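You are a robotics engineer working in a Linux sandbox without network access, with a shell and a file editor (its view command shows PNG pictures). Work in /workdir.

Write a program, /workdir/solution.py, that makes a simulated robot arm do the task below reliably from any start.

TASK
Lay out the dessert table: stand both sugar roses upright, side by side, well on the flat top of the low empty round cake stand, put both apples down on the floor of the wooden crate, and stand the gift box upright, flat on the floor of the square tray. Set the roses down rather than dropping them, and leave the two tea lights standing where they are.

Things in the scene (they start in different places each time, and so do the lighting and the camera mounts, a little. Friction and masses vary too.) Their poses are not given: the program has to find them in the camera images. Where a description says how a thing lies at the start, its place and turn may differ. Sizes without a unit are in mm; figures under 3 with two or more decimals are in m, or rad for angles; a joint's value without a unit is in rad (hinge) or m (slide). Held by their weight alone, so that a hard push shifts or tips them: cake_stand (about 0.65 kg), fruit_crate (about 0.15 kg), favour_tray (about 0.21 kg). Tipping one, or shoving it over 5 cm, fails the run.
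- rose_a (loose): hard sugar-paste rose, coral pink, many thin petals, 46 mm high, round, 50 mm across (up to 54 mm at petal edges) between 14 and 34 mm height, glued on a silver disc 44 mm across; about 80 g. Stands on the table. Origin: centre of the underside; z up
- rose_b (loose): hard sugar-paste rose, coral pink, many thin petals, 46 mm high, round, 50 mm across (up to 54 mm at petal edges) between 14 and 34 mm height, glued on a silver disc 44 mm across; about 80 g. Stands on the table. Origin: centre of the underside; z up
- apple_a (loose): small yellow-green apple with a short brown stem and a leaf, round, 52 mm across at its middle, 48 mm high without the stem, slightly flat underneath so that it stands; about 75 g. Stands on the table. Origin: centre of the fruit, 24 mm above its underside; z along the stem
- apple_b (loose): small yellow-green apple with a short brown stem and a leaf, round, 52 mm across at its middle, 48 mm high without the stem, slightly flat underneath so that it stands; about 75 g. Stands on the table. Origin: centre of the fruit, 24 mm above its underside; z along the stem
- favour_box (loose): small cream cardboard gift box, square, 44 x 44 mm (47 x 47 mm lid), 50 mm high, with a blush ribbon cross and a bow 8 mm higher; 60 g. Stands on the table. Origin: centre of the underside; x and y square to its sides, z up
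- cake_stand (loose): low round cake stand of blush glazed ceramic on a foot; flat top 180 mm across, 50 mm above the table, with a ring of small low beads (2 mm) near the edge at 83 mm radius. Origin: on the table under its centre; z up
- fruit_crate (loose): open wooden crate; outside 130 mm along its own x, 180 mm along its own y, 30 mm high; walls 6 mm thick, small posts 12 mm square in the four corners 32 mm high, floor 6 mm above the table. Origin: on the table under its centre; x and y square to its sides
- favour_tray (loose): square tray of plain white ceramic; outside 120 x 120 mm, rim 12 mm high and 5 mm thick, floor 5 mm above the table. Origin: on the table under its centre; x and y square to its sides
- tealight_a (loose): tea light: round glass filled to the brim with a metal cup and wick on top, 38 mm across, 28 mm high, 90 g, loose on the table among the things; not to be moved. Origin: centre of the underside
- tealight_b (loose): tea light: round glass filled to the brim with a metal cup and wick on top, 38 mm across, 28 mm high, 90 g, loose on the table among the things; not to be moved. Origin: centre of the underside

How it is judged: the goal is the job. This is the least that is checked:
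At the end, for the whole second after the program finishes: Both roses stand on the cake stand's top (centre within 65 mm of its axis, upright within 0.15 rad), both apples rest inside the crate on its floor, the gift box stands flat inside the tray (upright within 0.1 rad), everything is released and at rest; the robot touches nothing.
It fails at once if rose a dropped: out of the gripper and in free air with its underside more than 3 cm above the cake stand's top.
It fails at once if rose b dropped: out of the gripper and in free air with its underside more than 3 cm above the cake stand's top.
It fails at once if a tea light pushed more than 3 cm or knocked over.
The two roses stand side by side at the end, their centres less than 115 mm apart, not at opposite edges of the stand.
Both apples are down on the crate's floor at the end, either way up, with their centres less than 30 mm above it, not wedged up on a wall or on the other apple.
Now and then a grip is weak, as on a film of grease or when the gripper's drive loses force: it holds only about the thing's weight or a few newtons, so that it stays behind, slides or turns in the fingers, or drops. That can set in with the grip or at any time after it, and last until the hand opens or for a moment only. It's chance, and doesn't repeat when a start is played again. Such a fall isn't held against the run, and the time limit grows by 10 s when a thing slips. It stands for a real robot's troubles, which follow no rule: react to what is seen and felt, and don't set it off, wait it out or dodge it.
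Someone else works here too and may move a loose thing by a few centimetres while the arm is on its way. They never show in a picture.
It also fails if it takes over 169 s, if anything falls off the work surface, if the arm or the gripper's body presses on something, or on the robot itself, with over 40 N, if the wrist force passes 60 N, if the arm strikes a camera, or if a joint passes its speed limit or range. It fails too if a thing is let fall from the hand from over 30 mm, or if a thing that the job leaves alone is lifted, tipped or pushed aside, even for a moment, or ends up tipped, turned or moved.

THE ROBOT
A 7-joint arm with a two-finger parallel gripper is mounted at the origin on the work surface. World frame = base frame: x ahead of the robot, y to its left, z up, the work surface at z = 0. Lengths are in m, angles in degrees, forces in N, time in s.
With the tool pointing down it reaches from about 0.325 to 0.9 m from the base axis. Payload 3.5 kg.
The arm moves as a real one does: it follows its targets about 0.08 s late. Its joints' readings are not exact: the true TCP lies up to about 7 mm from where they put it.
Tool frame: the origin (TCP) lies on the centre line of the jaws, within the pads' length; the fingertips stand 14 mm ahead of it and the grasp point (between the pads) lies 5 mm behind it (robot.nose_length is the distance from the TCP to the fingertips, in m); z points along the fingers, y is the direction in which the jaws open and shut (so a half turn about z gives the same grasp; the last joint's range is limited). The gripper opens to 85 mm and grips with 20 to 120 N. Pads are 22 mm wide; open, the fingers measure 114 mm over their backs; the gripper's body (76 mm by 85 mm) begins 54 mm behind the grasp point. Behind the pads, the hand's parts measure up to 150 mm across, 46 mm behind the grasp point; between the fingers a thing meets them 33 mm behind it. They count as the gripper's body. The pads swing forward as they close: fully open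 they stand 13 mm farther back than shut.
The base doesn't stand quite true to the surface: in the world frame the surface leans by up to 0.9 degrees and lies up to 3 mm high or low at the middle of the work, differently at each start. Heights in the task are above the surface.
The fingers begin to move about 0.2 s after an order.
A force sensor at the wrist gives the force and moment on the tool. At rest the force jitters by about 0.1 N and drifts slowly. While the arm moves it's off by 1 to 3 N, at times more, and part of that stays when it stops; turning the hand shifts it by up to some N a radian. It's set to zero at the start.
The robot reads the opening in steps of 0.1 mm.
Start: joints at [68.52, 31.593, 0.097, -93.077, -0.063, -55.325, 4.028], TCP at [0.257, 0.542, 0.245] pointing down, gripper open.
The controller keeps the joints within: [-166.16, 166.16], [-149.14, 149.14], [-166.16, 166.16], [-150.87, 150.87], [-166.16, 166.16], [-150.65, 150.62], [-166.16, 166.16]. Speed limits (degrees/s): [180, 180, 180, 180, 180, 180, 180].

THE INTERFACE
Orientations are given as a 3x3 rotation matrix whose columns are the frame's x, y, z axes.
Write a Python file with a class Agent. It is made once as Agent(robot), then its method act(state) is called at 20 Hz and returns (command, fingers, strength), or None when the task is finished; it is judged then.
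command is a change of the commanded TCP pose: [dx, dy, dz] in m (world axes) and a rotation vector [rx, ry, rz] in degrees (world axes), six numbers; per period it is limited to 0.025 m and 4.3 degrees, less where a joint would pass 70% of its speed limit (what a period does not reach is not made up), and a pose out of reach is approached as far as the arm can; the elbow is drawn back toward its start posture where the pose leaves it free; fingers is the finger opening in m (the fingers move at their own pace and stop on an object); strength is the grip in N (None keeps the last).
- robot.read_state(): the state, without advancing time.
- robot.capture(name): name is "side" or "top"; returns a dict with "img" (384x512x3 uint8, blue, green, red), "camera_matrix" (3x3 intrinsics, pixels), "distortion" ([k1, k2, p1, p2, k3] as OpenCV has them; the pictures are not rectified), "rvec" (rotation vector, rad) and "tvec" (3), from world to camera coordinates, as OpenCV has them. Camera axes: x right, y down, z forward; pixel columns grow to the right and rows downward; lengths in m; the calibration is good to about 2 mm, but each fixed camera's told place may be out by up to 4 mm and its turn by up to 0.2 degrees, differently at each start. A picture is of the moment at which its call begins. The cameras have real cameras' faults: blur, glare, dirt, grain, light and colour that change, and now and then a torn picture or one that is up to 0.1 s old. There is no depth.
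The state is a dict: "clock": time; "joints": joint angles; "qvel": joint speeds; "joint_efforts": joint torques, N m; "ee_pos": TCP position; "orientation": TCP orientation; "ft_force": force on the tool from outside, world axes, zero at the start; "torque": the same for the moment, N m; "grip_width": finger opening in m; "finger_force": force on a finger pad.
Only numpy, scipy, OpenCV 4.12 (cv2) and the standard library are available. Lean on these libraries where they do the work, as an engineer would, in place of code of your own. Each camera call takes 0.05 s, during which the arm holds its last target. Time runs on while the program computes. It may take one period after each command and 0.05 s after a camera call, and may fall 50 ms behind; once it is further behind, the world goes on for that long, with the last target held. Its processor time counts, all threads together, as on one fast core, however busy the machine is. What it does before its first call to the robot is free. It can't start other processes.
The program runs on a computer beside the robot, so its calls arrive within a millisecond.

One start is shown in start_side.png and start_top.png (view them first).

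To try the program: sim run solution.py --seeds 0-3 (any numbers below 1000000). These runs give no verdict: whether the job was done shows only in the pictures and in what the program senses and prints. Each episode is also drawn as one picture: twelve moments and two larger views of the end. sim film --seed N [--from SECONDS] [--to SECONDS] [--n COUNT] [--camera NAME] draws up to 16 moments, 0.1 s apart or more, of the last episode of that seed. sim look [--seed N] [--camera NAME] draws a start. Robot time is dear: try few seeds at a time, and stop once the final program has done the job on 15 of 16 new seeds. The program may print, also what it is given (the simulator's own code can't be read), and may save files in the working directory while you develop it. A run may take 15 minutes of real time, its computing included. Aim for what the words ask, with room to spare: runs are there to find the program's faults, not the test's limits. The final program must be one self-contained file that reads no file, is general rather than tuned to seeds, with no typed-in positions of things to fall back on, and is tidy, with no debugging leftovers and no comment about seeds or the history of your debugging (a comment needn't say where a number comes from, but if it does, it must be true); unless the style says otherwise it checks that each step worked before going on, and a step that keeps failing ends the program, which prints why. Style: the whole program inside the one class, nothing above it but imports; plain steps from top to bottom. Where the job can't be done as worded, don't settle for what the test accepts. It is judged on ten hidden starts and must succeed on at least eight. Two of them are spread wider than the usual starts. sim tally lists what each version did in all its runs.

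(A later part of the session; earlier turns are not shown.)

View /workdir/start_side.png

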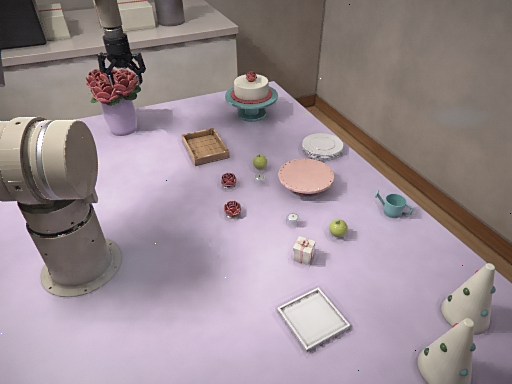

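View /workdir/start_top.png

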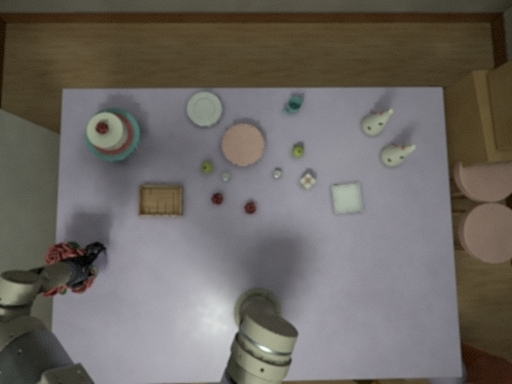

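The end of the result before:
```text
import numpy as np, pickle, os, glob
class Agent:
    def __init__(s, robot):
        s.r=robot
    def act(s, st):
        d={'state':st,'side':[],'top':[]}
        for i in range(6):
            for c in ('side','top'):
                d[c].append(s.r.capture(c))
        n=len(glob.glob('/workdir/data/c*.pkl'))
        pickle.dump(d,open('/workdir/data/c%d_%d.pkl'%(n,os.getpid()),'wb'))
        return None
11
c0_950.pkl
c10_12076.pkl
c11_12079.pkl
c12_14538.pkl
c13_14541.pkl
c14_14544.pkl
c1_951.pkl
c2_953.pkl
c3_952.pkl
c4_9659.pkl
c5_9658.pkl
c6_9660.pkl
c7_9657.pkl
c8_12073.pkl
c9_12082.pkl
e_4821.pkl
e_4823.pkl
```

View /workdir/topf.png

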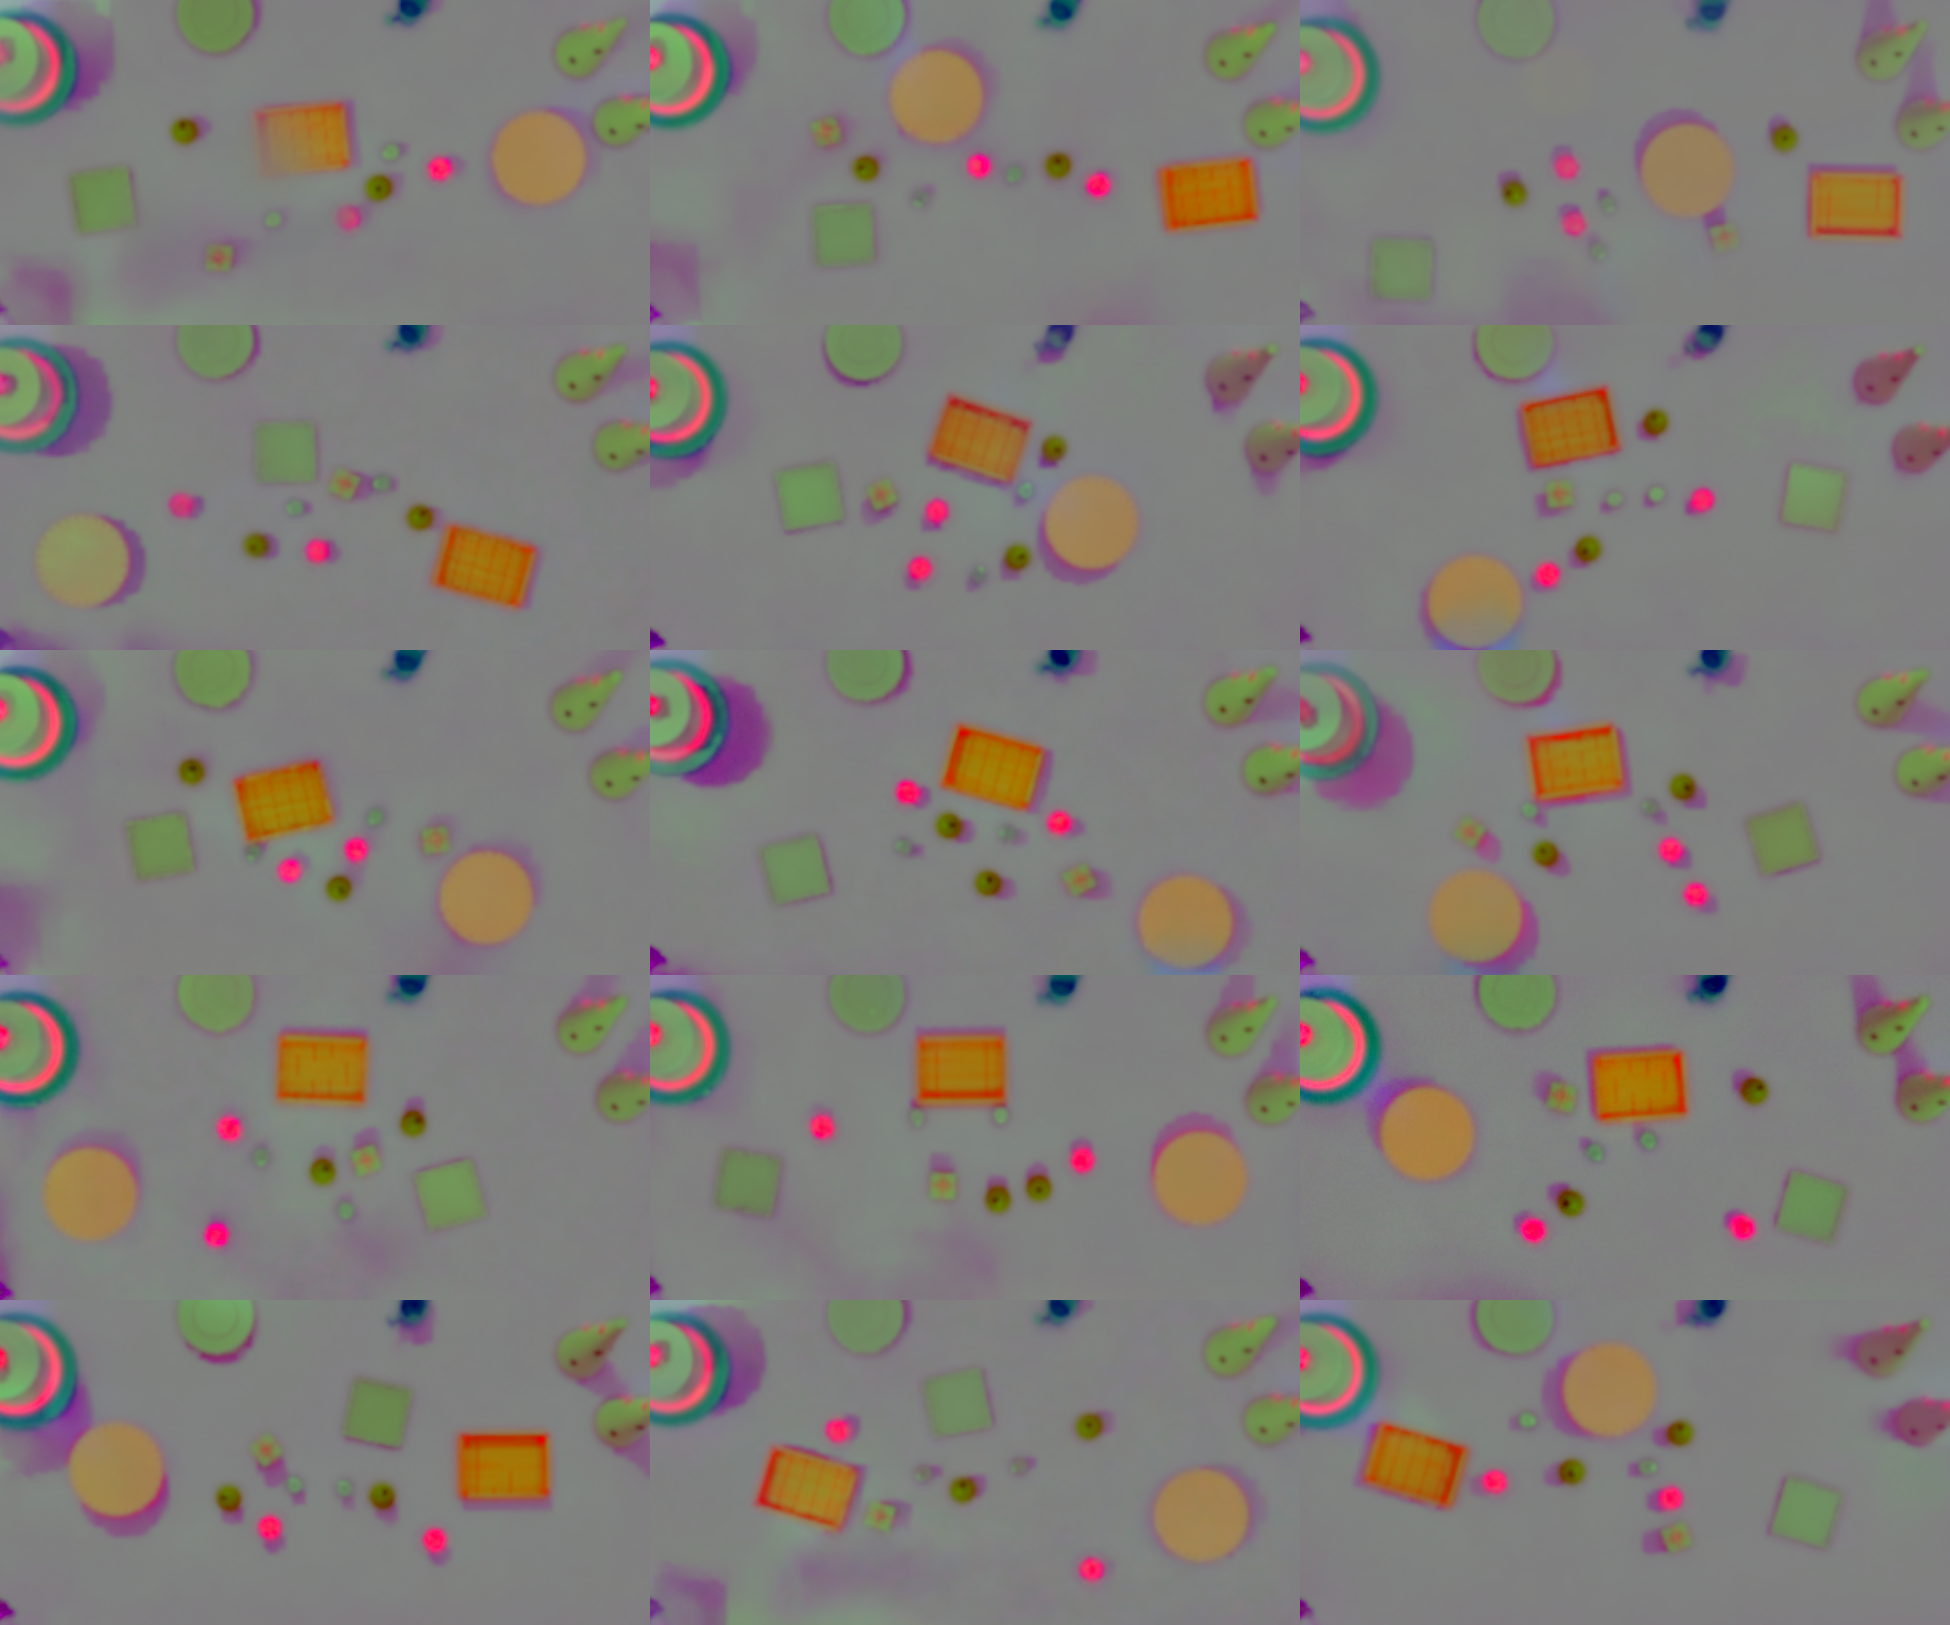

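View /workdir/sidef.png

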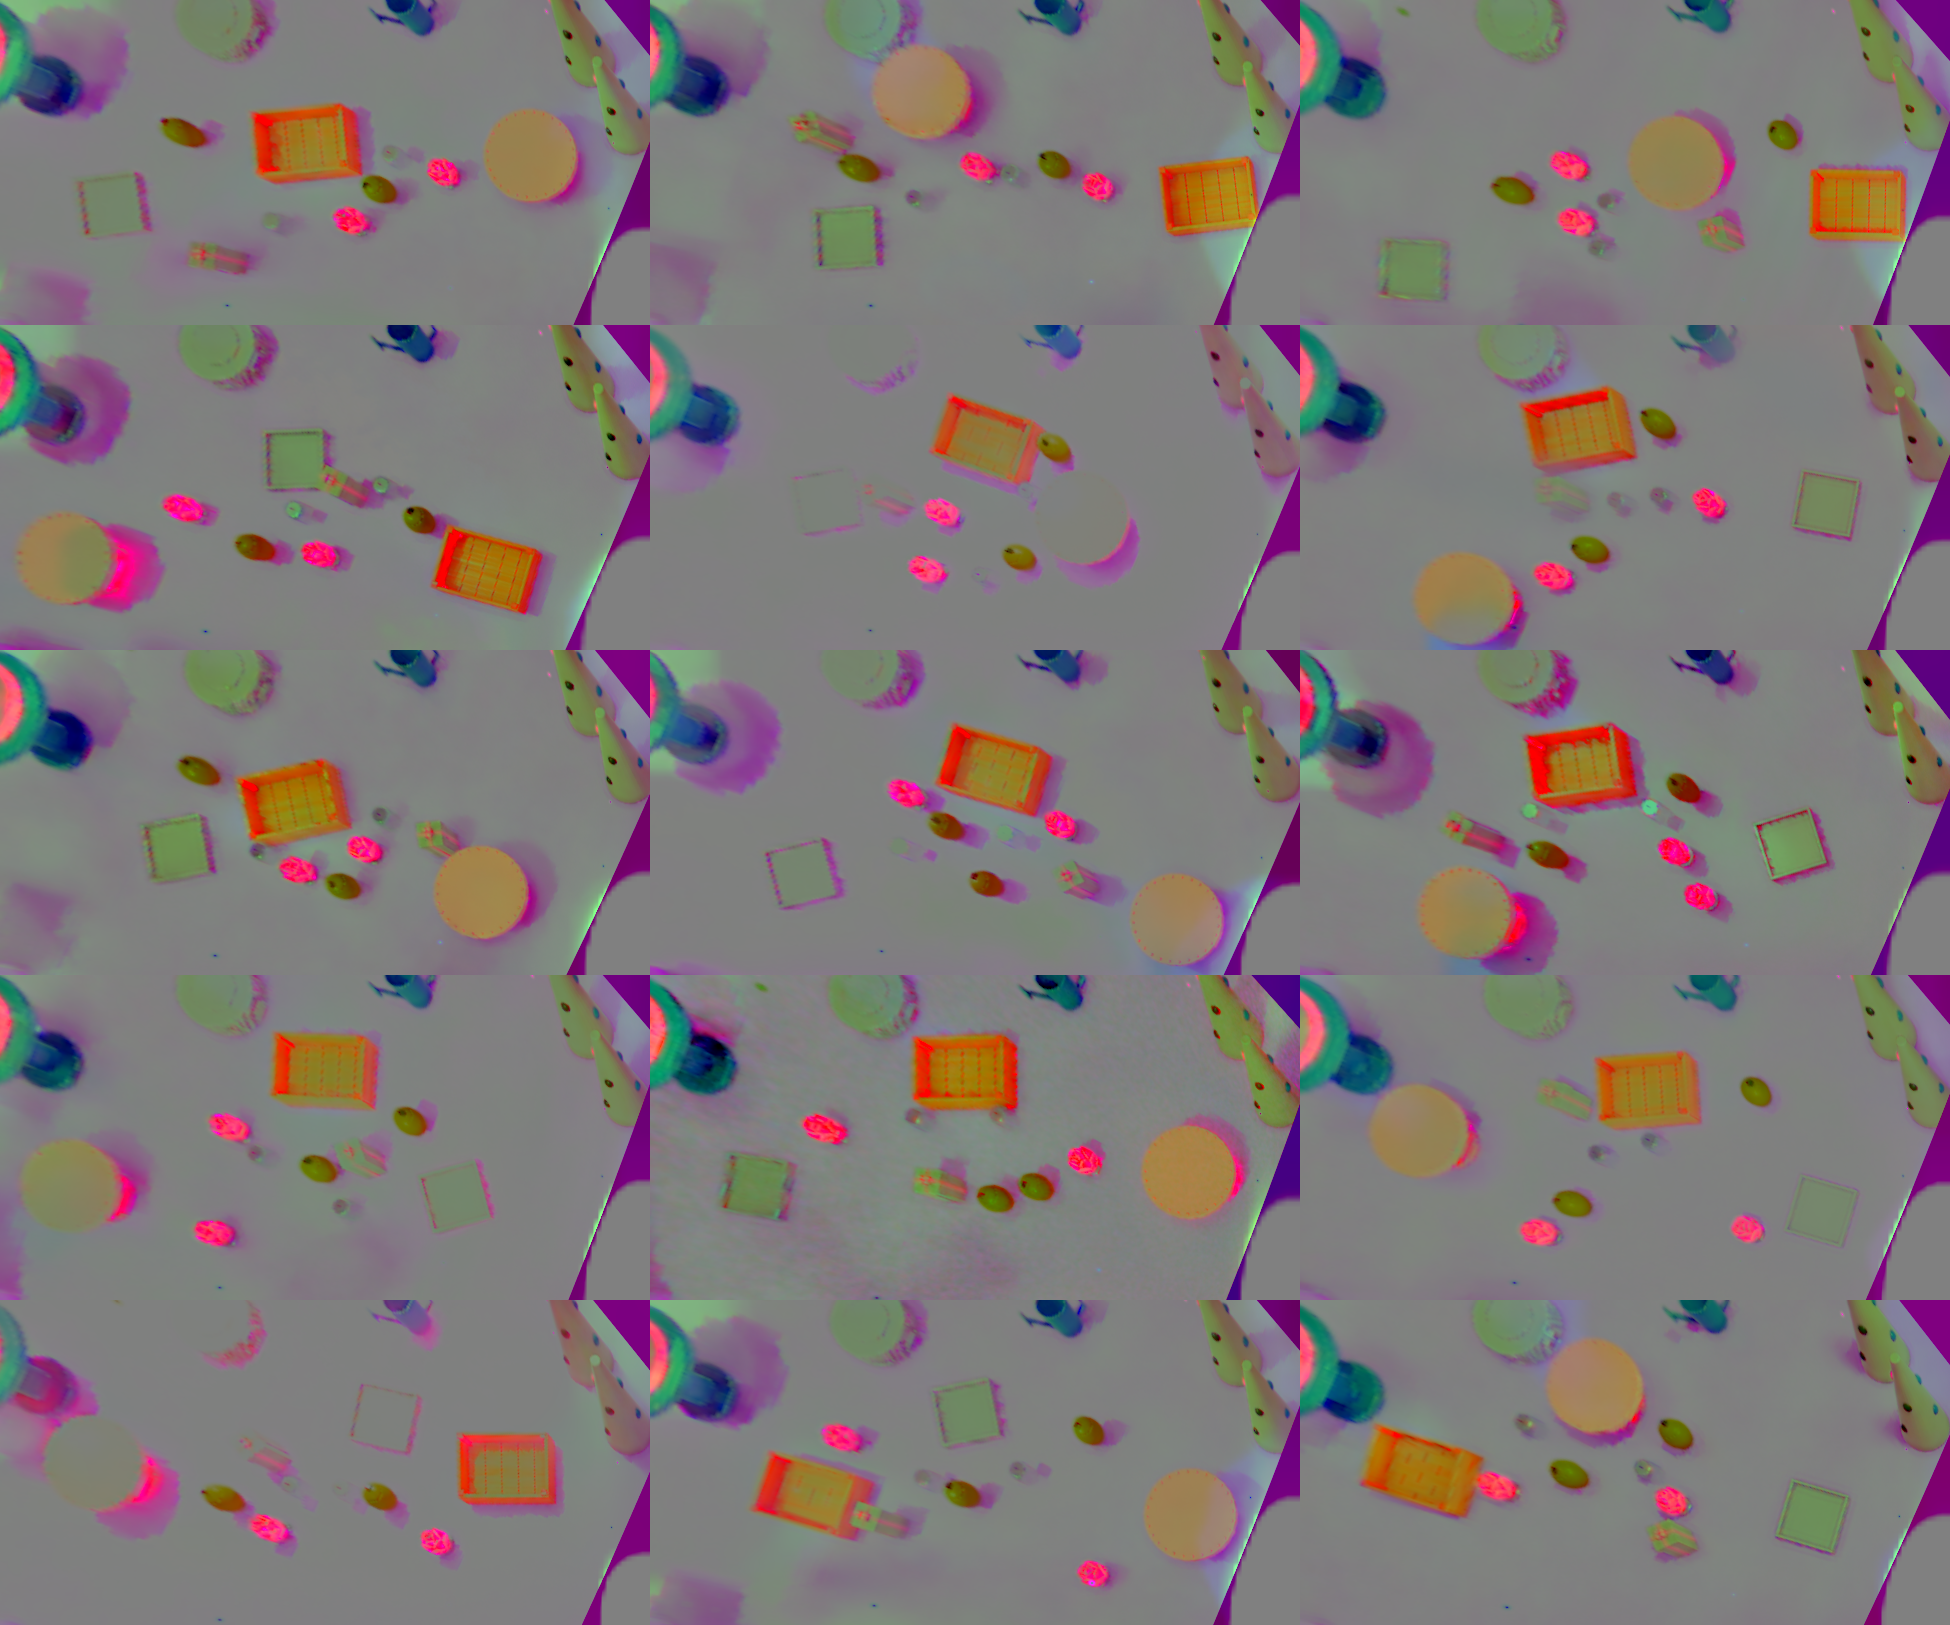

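```bash
cd /workdir; cat > per.py <<'E'
from types import SimpleNamespace as Record
import cv2
import numpy as np

class Agent:
    TINT = {"table": (0, 0, 0), "stand": (.19, -.27, .03), "crate": (.22, -.65, -.03),
            "tray": (-.09, -.23, .04), "rose": (.8, -.05, -.18), "apple": (-.1, -.9, -.07),
            "box": (-.03, -.28, .04), "ribbon": (.22, -.25, -.02), "tealight": (-.08, -.17, .05)}
    HEIGHT = {"stand": .05, "crate": .032, "tray": .012, "rose": .046, "apple": .058, "box": .058, "tealight": .03}
    FLOOR = {"table": 0., "stand": .05, "crate": .006, "tray": .005}
    TURN = {"crate": 180, "tray": 90, "box": 90}
    def surface(self,xy): return 0.
    def photograph(self, name, count):
        shots = [self.robot.capture(name) for _ in range(count)]
        logs = [cv2.log(s["img"].astype(np.float32) + 6) for s in shots]
        log = np.median([a - a.mean() for a in logs], axis=0)
        tint = cv2.transform(log, np.array([[0, -1, 1], [1, -1, 0], [1 / 12] * 3], np.float32))
        shot = shots[0]
        rot = cv2.Rodrigues(shot["rvec"])[0]
        return Record(tint=tint, rot=rot, shift=shot["tvec"], eye=-rot.T @ shot["tvec"], lens=(shot["camera_matrix"], shot["distortion"]))
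    @staticmethod
    def rectify(view, centre, half, step):
        corner = centre - np.r_[half * step, 0]
        to_camera = np.c_[view.rot[:, :2] * step, view.rot @ corner + view.shift]
        maps = cv2.initUndistortRectifyMap(*view.lens, None, np.linalg.inv(to_camera), tuple(2 * half + 1), cv2.CV_32FC1)
        return cv2.remap(view.tint, *maps, cv2.INTER_LINEAR, borderMode=cv2.BORDER_REPLICATE)
    @staticmethod
    def rings(*levels):
        a = np.linspace(0, 2 * np.pi, 32, endpoint=False)
        return np.vstack([np.c_[r * np.cos(a), r * np.sin(a), np.full(32, z)] for r, z in levels]) / 1000
    @staticmethod
    def block(dx, dy, *heights):
        return np.array([(x * dx / 2, y * dy / 2, z) for z in heights for x, y in ((1, 1), (-1, 1), (-1, -1), (1, -1))]) / 1000
    def parts(self, kind):
        r,b=self.rings,self.block
        return {"stand":[("stand",r((90,50),(88,44)))],
          "crate":[("crate",b(130,180,0,30))],
          "tray":[("tray",b(120,120,0,12))],
          "rose":[("rose",r((16,5),(25,14),(26,32),(15,44)))],
          "apple":[("apple",r(*[(26*np.cos(a),24+24*np.sin(a)) for a in np.linspace(-1.3,1.3,9)]))],
          "box":[("box",np.vstack([b(44,44,0),b(47,47,38,50)])),("ribbon",b(47,7,50)),("ribbon",b(7,47,50)),("ribbon",r((11,54)))],
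          "tealight":[("tealight",r((17,27)))]}[kind]
    @staticmethod
    def turn(yaw):
        c,s=np.cos(np.radians(yaw)),np.sin(np.radians(yaw))
        return np.array([[c,-s,0],[s,c,0],[0,0,1]])
    @staticmethod
    def silhouette(view, points, centre, half, step):
        rays = points - view.eye
        flat = view.eye[:2] + rays[:, :2] * (centre[2] - view.eye[2]) / rays[:, 2:]
        pixels = ((flat - centre[:2]) / step + half) * 4 + 1.5
        fine = np.zeros((2 * half[::-1] + 1) * 4, np.uint8)
        cv2.fillConvexPoly(fine, cv2.convexHull(np.rint(pixels).astype(np.int32)), 255)
        return cv2.resize(fine, tuple(2 * half + 1), interpolation=cv2.INTER_AREA).astype(np.float32) / 255
    @staticmethod
    def correlate(image, pattern, weight, noise):
        weight = weight / weight.sum()
        pattern = pattern - (pattern * weight[..., None]).sum((0, 1))
        weighted = pattern * weight[..., None]
        image = image - image.mean((0,1))
        slide = lambda a, b: cv2.matchTemplate(np.ascontiguousarray(a), b, cv2.TM_CCORR)
        spread = slide((image ** 2).sum(2), weight) - sum(slide(image[..., c], weight) ** 2 for c in range(3))
        power = (weighted * pattern).sum()
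        return slide(image, weighted) / np.sqrt((np.maximum(spread,0) + noise * power) * power + 1e-12)
    def match(self, view, kind, support, xy, reach, yaws, step):
        parts = self.parts(kind)
        base = np.r_[xy, self.surface(xy) + self.FLOOR[support]]
        centre = base + [0, 0, parts[0][1][:, 2].mean()]
        size = np.linalg.norm(parts[0][1][:, :2], axis=1).max() + np.ptp(parts[0][1][:,2])*np.linalg.norm((centre-view.eye)[:2])/view.eye[2]/2 + .014
        half = np.full(2, int(size / step) + 1)
        span = np.ceil(np.broadcast_to(reach, 2) / step).astype(int)
        image = self.rectify(view, centre, half + span, step)
        rim = cv2.getStructuringElement(cv2.MORPH_ELLIPSE, (2 * round(.011 / step) + 1,) * 2)
        scores = []
        for yaw in yaws:
            covers = [self.silhouette(view, p @ self.turn(yaw).T + base, centre, half, step) for _, p in parts]
            pattern = np.zeros(covers[0].shape + (3,), np.float32) + np.float32(self.TINT[support])
            for (tint, _), cover in zip(parts, covers):
                pattern += cover[..., None] * (np.float32(self.TINT[tint]) - pattern)
            pattern = cv2.GaussianBlur(pattern, (0, 0), .004 / step)
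            scores.append(self.correlate(image, pattern, cv2.dilate(covers[0], rim), .1))
        grid = np.stack(np.meshgrid(*[np.arange(-n, n + 1) * step for n in span]), -1) + xy
        return grid, np.max(scores, 0), np.asarray(yaws)[np.argmax(scores, 0)]
E
cat > t1.py <<'E'
import numpy as np,cv2,pickle,glob,time
from per import *
class R:
    def __init__(s,d): s.d=d; s.i=0
    def capture(s,n): s.i+=1; return s.d[n][s.i%len(s.d[n])]
out=[]
for f in sorted(glob.glob('data/c*.pkl')):
    a=Agent(); a.robot=R(pickle.load(open(f,'rb')))
    t0=time.process_time()
    top=a.photograph('top',5); side=a.photograph('side',3)
    vis=a.rectify(top,np.array([.55,0,.025]),np.array([150,300]),.002); vis=vis-np.median(vis,(0,1))
    im=(np.dstack([vis[...,1]*300,vis[...,2]*600,vis[...,0]*300])+128).clip(0,255).astype('uint8')
    print(f); found=[]
    for k,n in (('stand',1),('crate',1),('tray',1),('rose',2),('apple',2),('box',1),('tealight',2)):
        g,s,y=a.match(top,k,'table',np.array([.53,0]),(.28,.56),np.arange(0,a.TURN.get(k,1),15),.004)
        s[np.linalg.norm(g,axis=2)>.8]=-1
        if k in('box','tealight'):
            for kk,p in found: s[np.linalg.norm(g-p,axis=2)<{'stand':.1,'crate':.075,'tray':.07}.get(kk,.04)]=-1
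        txt=k
        for i in range(n+1):
            j=np.unravel_index(s.argmax(),s.shape); p=g[j]; 
            yaws=y[j]+np.arange(-12,13,3) if k in a.TURN else [0]
            G,S,Y=a.match(top,k,'table',p,.008,yaws,.001 if n==2 or k=='box' else .002); J=np.unravel_index(S.argmax(),S.shape)
            G2,S2,Y2=a.match(side,k,'table',G[J],.016,[Y[J]],.002); J2=np.unravel_index(S2.argmax(),S2.shape)
            txt+=' | %.2f'%S[J]+(' s%.2f %s'%(S2[J2],((G2[J2]-G[J])*1000).round().astype(int)) if i<n or k=='tealight' else '')
            if i<n:
                found.append((k,G[J]))
                pts=a.parts(k)[0][1]@a.turn(Y[J]).T+np.r_[G[J],0]
                m=a.silhouette(top,pts,np.array([.55,0,.025]),np.array([150,300]),.002)
                txt+=str(np.median(vis[m>.9],0).round(2)) if i==0 else ''
                cv2.drawContours(im,cv2.findContours((m>.5).astype('uint8'),0,1)[0],-1,(0,0,0),1)
            s[np.linalg.norm(g-p,axis=2)<(.04 if n==2 or k=='box' else .12)]=-1
        print('  ',txt)
    print(time.process_time()-t0)
    out.append(im.transpose(1,0,2)[::-1,::-1])
cv2.imwrite('a.png',np.vstack([np.hstack(out[i:i+3]) for i in range(0,15,3)]))
E
python3 t1.py
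```

View /workdir/a.png

```text
data/c0_950.pkl
   stand | 0.84 s0.71 [-6 -6][ 0.12 -0.17 -0.01] | 0.59
   crate | 0.64 s0.69 [-6  8][ 0.11 -0.23 -0.04] | 0.47
   tray | 0.83 s0.54 [-2 14][-0.07 -0.16  0.07] | 0.58
   rose | 0.81 s0.75 [-6 -6][ 0.41 -0.03 -0.21] | 0.52 s0.78 [-4 -2] | 0.19
   apple | 0.84 s0.88 [-2  0][-0.09 -0.47 -0.08] | 0.82 s0.84 [-2  4] | 0.37
   box | 0.77 s0.63 [-2  2][-0.01 -0.15 -0.03] | 0.51
   tealight | 0.78 s0.78 [-2  2][-0.04 -0.07  0.01] | 0.79 s0.65 [-4 -2] | 0.35 s0.21 [-16  14]
1.242014662
data/c10_12076.pkl
   stand | 0.83 s0.66 [ 0 12][ 0.12 -0.17  0.01] | 0.56
   crate | 0.85 s0.81 [0 4][ 0.17 -0.44 -0.08] | 0.45
   tray | 0.77 s0.65 [ 2 16][-0.06 -0.12  0.08] | 0.59
   rose | 0.83 s0.80 [-2  2][ 0.46 -0.02 -0.25] | 0.81 s0.79 [0 4] | 0.20
   apple | 0.83 s0.87 [2 8][-0.08 -0.46 -0.1 ] | 0.83 s0.87 [ 0 14] | 0.38
   box | 0.78 s0.61 [ 0 14][-0.   -0.15 -0.02] | 0.46
   tealight | 0.82 s0.54 [2 6][-0.06 -0.07 -0.02] | 0.65 s0.41 [-4  2] | 0.35 s0.18 [ 16 -14]
1.247632523
data/c11_12079.pkl
   stand | 0.70 s0.58 [6 8][ 0.07 -0.13  0.01] | 0.54
   crate | 0.75 s0.79 [4 2][ 0.11 -0.31 -0.03] | 0.37
   tray | 0.70 s0.73 [4 4][-0.05 -0.09 -0.02] | 0.56
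   rose | 0.69 s0.80 [ 4 -4][ 0.24 -0.02 -0.13] | 0.66 s0.81 [ 4 -2] | 0.21
   apple | 0.78 s0.89 [8 4][-0.07 -0.36 -0.07] | 0.77 s0.89 [6 4] | 0.29
   box | 0.61 s0.59 [4 2][ 0.   -0.1   0.02] | 0.43
   tealight | 0.67 s0.66 [ 4 -2][-0.04 -0.05  0.  ] | 0.58 s0.59 [2 0] | 0.40 s0.36 [ -2 -16]
1.19585361
data/c12_14538.pkl
   stand | 0.56 s0.53 [-2 14][ 0.03 -0.12  0.09] | 0.55
   crate | 0.83 s0.69 [-4  2][ 0.14 -0.38 -0.08] | 0.31
   tray | 0.79 s0.61 [-4  6][-0.06 -0.11  0.03] | 0.63
   rose | 0.77 s0.81 [-6 -2][ 0.33 -0.03 -0.19] | 0.63 s0.80 [-6 -2] | 0.19
   apple | 0.83 s0.88 [-4  2][-0.07 -0.45 -0.09] | 0.76 s0.87 [-4  4] | 0.38
   box | 0.76 s0.49 [-6  0][ 0.   -0.15 -0.  ] | 0.47
   tealight | 0.75 s0.67 [-4 -2][-0.06 -0.08 -0.01] | 0.73 s0.73 [-6  0] | 0.38 s0.25 [-16 -10]
1.2372291629999994
data/c13_14541.pkl
   stand | 0.77 s0.15 [ -4 -10][ 0.11 -0.15  0.02] | 0.57
   crate | 0.76 s0.60 [ 4 -2][ 0.1  -0.31 -0.06] | 0.42
   tray | 0.77 s0.35 [ 4 -2][-0.06 -0.12  0.04] | 0.57
   rose | 0.78 s0.77 [ -2 -12][ 0.36 -0.05 -0.22] | 0.78 s0.77 [  0 -10] | 0.17
   apple | 0.81 s0.80 [ 0 -4][-0.09 -0.42 -0.07] | 0.76 s0.73 [ 0 -2] | 0.37
   box | 0.74 s0.22 [ 2 -6][-0.   -0.15 -0.01] | 0.50
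   tealight | 0.65 s0.25 [-16   4][-0.06 -0.06  0.02] | 0.54 s0.11 [ 14 -16] | 0.38 s0.26 [-10 -16]
1.2265967809999996
data/c14_14544.pkl
   stand | 0.80 s0.70 [2 2][ 0.13 -0.16 -0.02] | 0.56
   crate | 0.81 s0.66 [ 0 -6][ 0.11 -0.36 -0.08] | 0.46
   tray | 0.68 s0.71 [-4 -6][-0.04 -0.12  0.08] | 0.62
   rose | 0.83 s0.81 [ -2 -10][ 0.44 -0.06 -0.24] | 0.78 s0.76 [ -4 -14] | 0.21
   apple | 0.83 s0.89 [-2 -4][-0.08 -0.47 -0.08] | 0.82 s0.89 [-2 -6] | 0.36
   box | 0.74 s0.48 [-2 -4][-0.   -0.15 -0.  ] | 0.46
   tealight | 0.64 s0.34 [-4 -4][-0.04 -0.06  0.02] | 0.63 s0.44 [-4 -8] | 0.36 s0.19 [16  8]
1.2638259709999993
data/c1_951.pkl
   stand | 0.83 s0.74 [  2 -12][ 0.12 -0.17  0.01] | 0.59
   crate | 0.83 s0.74 [  0 -10][ 0.13 -0.42 -0.07] | 0.46
   tray | 0.82 s0.72 [ 2 -6][-0.05 -0.15  0.07] | 0.63
   rose | 0.82 s0.81 [  2 -16][ 0.42 -0.02 -0.22] | 0.81 s0.78 [  2 -16] | 0.20
   apple | 0.84 s0.87 [  2 -14][-0.09 -0.48 -0.1 ] | 0.84 s0.87 [ 4 -8] | 0.41
   box | 0.81 s0.54 [ 4 -6][-0.   -0.16 -0.01] | 0.49
   tealight | 0.85 s0.61 [  2 -12][-0.08 -0.09 -0.01] | 0.38 s0.22 [-12  -4] | 0.42 s0.33 [-16   8]
1.2690739410000003
data/c2_953.pkl
   stand | 0.83 s0.70 [-4 -4][ 0.13 -0.18 -0.02] | 0.56
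   crate | 0.84 s0.68 [-2  6][ 0.15 -0.44 -0.06] | 0.48
   tray | 0.74 s0.45 [ 4 16][-0.06 -0.12  0.07] | 0.63
   rose | 0.82 s0.76 [0 4][ 0.47 -0.04 -0.24] | 0.80 s0.76 [-4  0] | 0.23
   apple | 0.84 s0.82 [0 8][-0.09 -0.51 -0.09] | 0.84 s0.80 [0 6] | 0.45
   box | 0.76 s0.38 [-2  2][ 0.   -0.16 -0.01] | 0.51
   tealight | 0.66 s0.68 [0 8][-0.06 -0.07  0.  ] | 0.63 s0.73 [0 8] | 0.38 s0.25 [-2 16]
1.220474157
data/c3_952.pkl
   stand | 0.74 s0.53 [0 0][ 0.16 -0.17  0.02] | 0.58
   crate | 0.77 s0.61 [-2  0][ 0.15 -0.38 -0.03] | 0.45
   tray | 0.84 s0.47 [0 2][-0.05 -0.16  0.  ] | 0.55
   rose | 0.82 s0.76 [-4 -8][ 0.44 -0.02 -0.22] | 0.82 s0.78 [-2 -6] | 0.26
   apple | 0.83 s0.85 [-2 -2][-0.09 -0.47 -0.08] | 0.83 s0.86 [-2 -4] | 0.37
   box | 0.64 s0.44 [-6 -8][ 0.04 -0.15  0.03] | 0.47
   tealight | 0.68 s0.18 [ 4 -2][-0.05 -0.07 -0.03] | 0.59 s0.52 [-2 -2] | 0.35 s0.11 [-16   4]
1.300080427000001
data/c4_9659.pkl
   stand | 0.80 s0.43 [10 16][ 0.13 -0.17 -0.  ] | 0.59
   crate | 0.82 s0.68 [2 6][ 0.13 -0.38 -0.05] | 0.47
   tray | 0.78 s0.65 [ 2 12][-0.05 -0.13  0.07] | 0.58
   rose | 0.84 s0.75 [4 2][ 0.48 -0.03 -0.24] | 0.83 s0.78 [4 8] | 0.20
   apple | 0.84 s0.86 [4 6][-0.09 -0.51 -0.06] | 0.84 s0.86 [ 6 10] | 0.37
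   box | 0.78 s0.47 [4 6][-0.   -0.17  0.03] | 0.51
   tealight | 0.83 s0.48 [6 4][-0.07 -0.09 -0.  ] | 0.79 s0.39 [6 4] | 0.38 s0.35 [ 2 -2]
1.240145479999999
data/c5_9658.pkl
   stand | 0.77 s0.62 [2 8][ 0.15 -0.17  0.02] | 0.59
   crate | 0.81 s0.76 [0 2][ 0.13 -0.4  -0.06] | 0.44
   tray | 0.83 s0.72 [-2  8][-0.07 -0.13 -0.04] | 0.55
   rose | 0.83 s0.79 [ 0 -2][ 0.47 -0.06 -0.21] | 0.82 s0.81 [-2 -2] | 0.22
   apple | 0.84 s0.90 [2 6][-0.08 -0.5  -0.09] | 0.84 s0.90 [2 6] | 0.38
   box | 0.76 s0.69 [2 4][-0.   -0.16  0.02] | 0.47
   tealight | 0.46 s0.36 [2 0][-0.04 -0.06  0.02] | 0.38 s0.30 [4 2] | 0.40 s0.33 [ -2 -16]
1.238654961
data/c6_9660.pkl
   stand | 0.85 s0.67 [-2 -2][ 0.15 -0.2  -0.02] | 0.58
   crate | 0.82 s0.81 [-4 -6][ 0.16 -0.43 -0.06] | 0.51
   tray | 0.80 s0.72 [-2  0][-0.07 -0.14  0.06] | 0.59
   rose | 0.86 s0.83 [ -4 -10][ 0.65 -0.03 -0.3 ] | 0.85 s0.81 [-4 -8] | 0.23
   apple | 0.86 s0.89 [-2 -4][-0.1  -0.57 -0.1 ] | 0.84 s0.89 [-2 -4] | 0.43
   box | 0.81 s0.75 [-2 -4][-0.01 -0.18 -0.01] | 0.51
   tealight | 0.81 s0.58 [-4 -6][-0.09 -0.1   0.01] | 0.77 s0.55 [-4 -6] | 0.38 s0.19 [ 2 -2]
1.3756138570000012
data/c7_9657.pkl
   stand | 0.69 s0.11 [-16 -16][ 0.13 -0.17  0.02] | 0.54
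   crate | 0.82 s0.62 [-2  0][ 0.14 -0.41 -0.07] | 0.43
   tray | 0.85 s0.34 [4 8][-0.07 -0.17  0.03] | 0.57
   rose | 0.83 s0.78 [-2 -2][ 0.47 -0.06 -0.24] | 0.82 s0.78 [0 4] | 0.23
   apple | 0.83 s0.82 [ 0 12][-0.08 -0.49 -0.08] | 0.84 s0.82 [0 6] | 0.43
   box | 0.67 s0.26 [-2  6][-0.   -0.15  0.02] | 0.48
   tealight | 0.74 s0.50 [-2  6][-0.06 -0.07  0.02] | 0.70 s0.59 [-2  6] | 0.36 s0.18 [-14 -16]
1.5020945050000005
data/c8_12073.pkl
   stand | 0.81 s0.79 [-8  0][ 0.12 -0.16 -0.01] | 0.56
   crate | 0.77 s0.67 [-12   0][ 0.13 -0.33 -0.03] | 0.45
   tray | 0.76 s0.70 [-10   4][-0.05 -0.1   0.04] | 0.56
   rose | 0.79 s0.77 [-8 -4][ 0.36 -0.04 -0.23] | 0.77 s0.78 [-14  -6] | 0.24
   apple | 0.83 s0.87 [-8  2][-0.08 -0.44 -0.06] | 0.82 s0.85 [-8  2] | 0.36
   box | 0.73 s0.36 [-12  -4][-0.01 -0.14 -0.  ] | 0.46
   tealight | 0.65 s0.58 [-6  0][-0.04 -0.06 -0.03] | 0.64 s0.56 [-12   0] | 0.46 s0.34 [-16 -16]
1.5020823600000028
data/c9_12082.pkl
   stand | 0.79 s0.69 [ 2 10][ 0.12 -0.17 -0.  ] | 0.52
   crate | 0.82 s0.78 [-8  0][ 0.13 -0.38 -0.12] | 0.45
   tray | 0.72 s0.76 [0 8][-0.06 -0.12  0.08] | 0.61
   rose | 0.82 s0.78 [-8 -2][ 0.4  -0.05 -0.21] | 0.81 s0.81 [-4  0] | 0.22
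   apple | 0.83 s0.90 [-4  6][-0.08 -0.47 -0.09] | 0.82 s0.90 [ 0 10] | 0.38
   box | 0.73 s0.71 [-6  4][-0.   -0.16  0.01] | 0.44
   tealight | 0.78 s0.61 [-8  4][-0.06 -0.09  0.03] | 0.73 s0.67 [-4  8] | 0.39 s0.40 [ -8 -10]
1.2853629800000022
```

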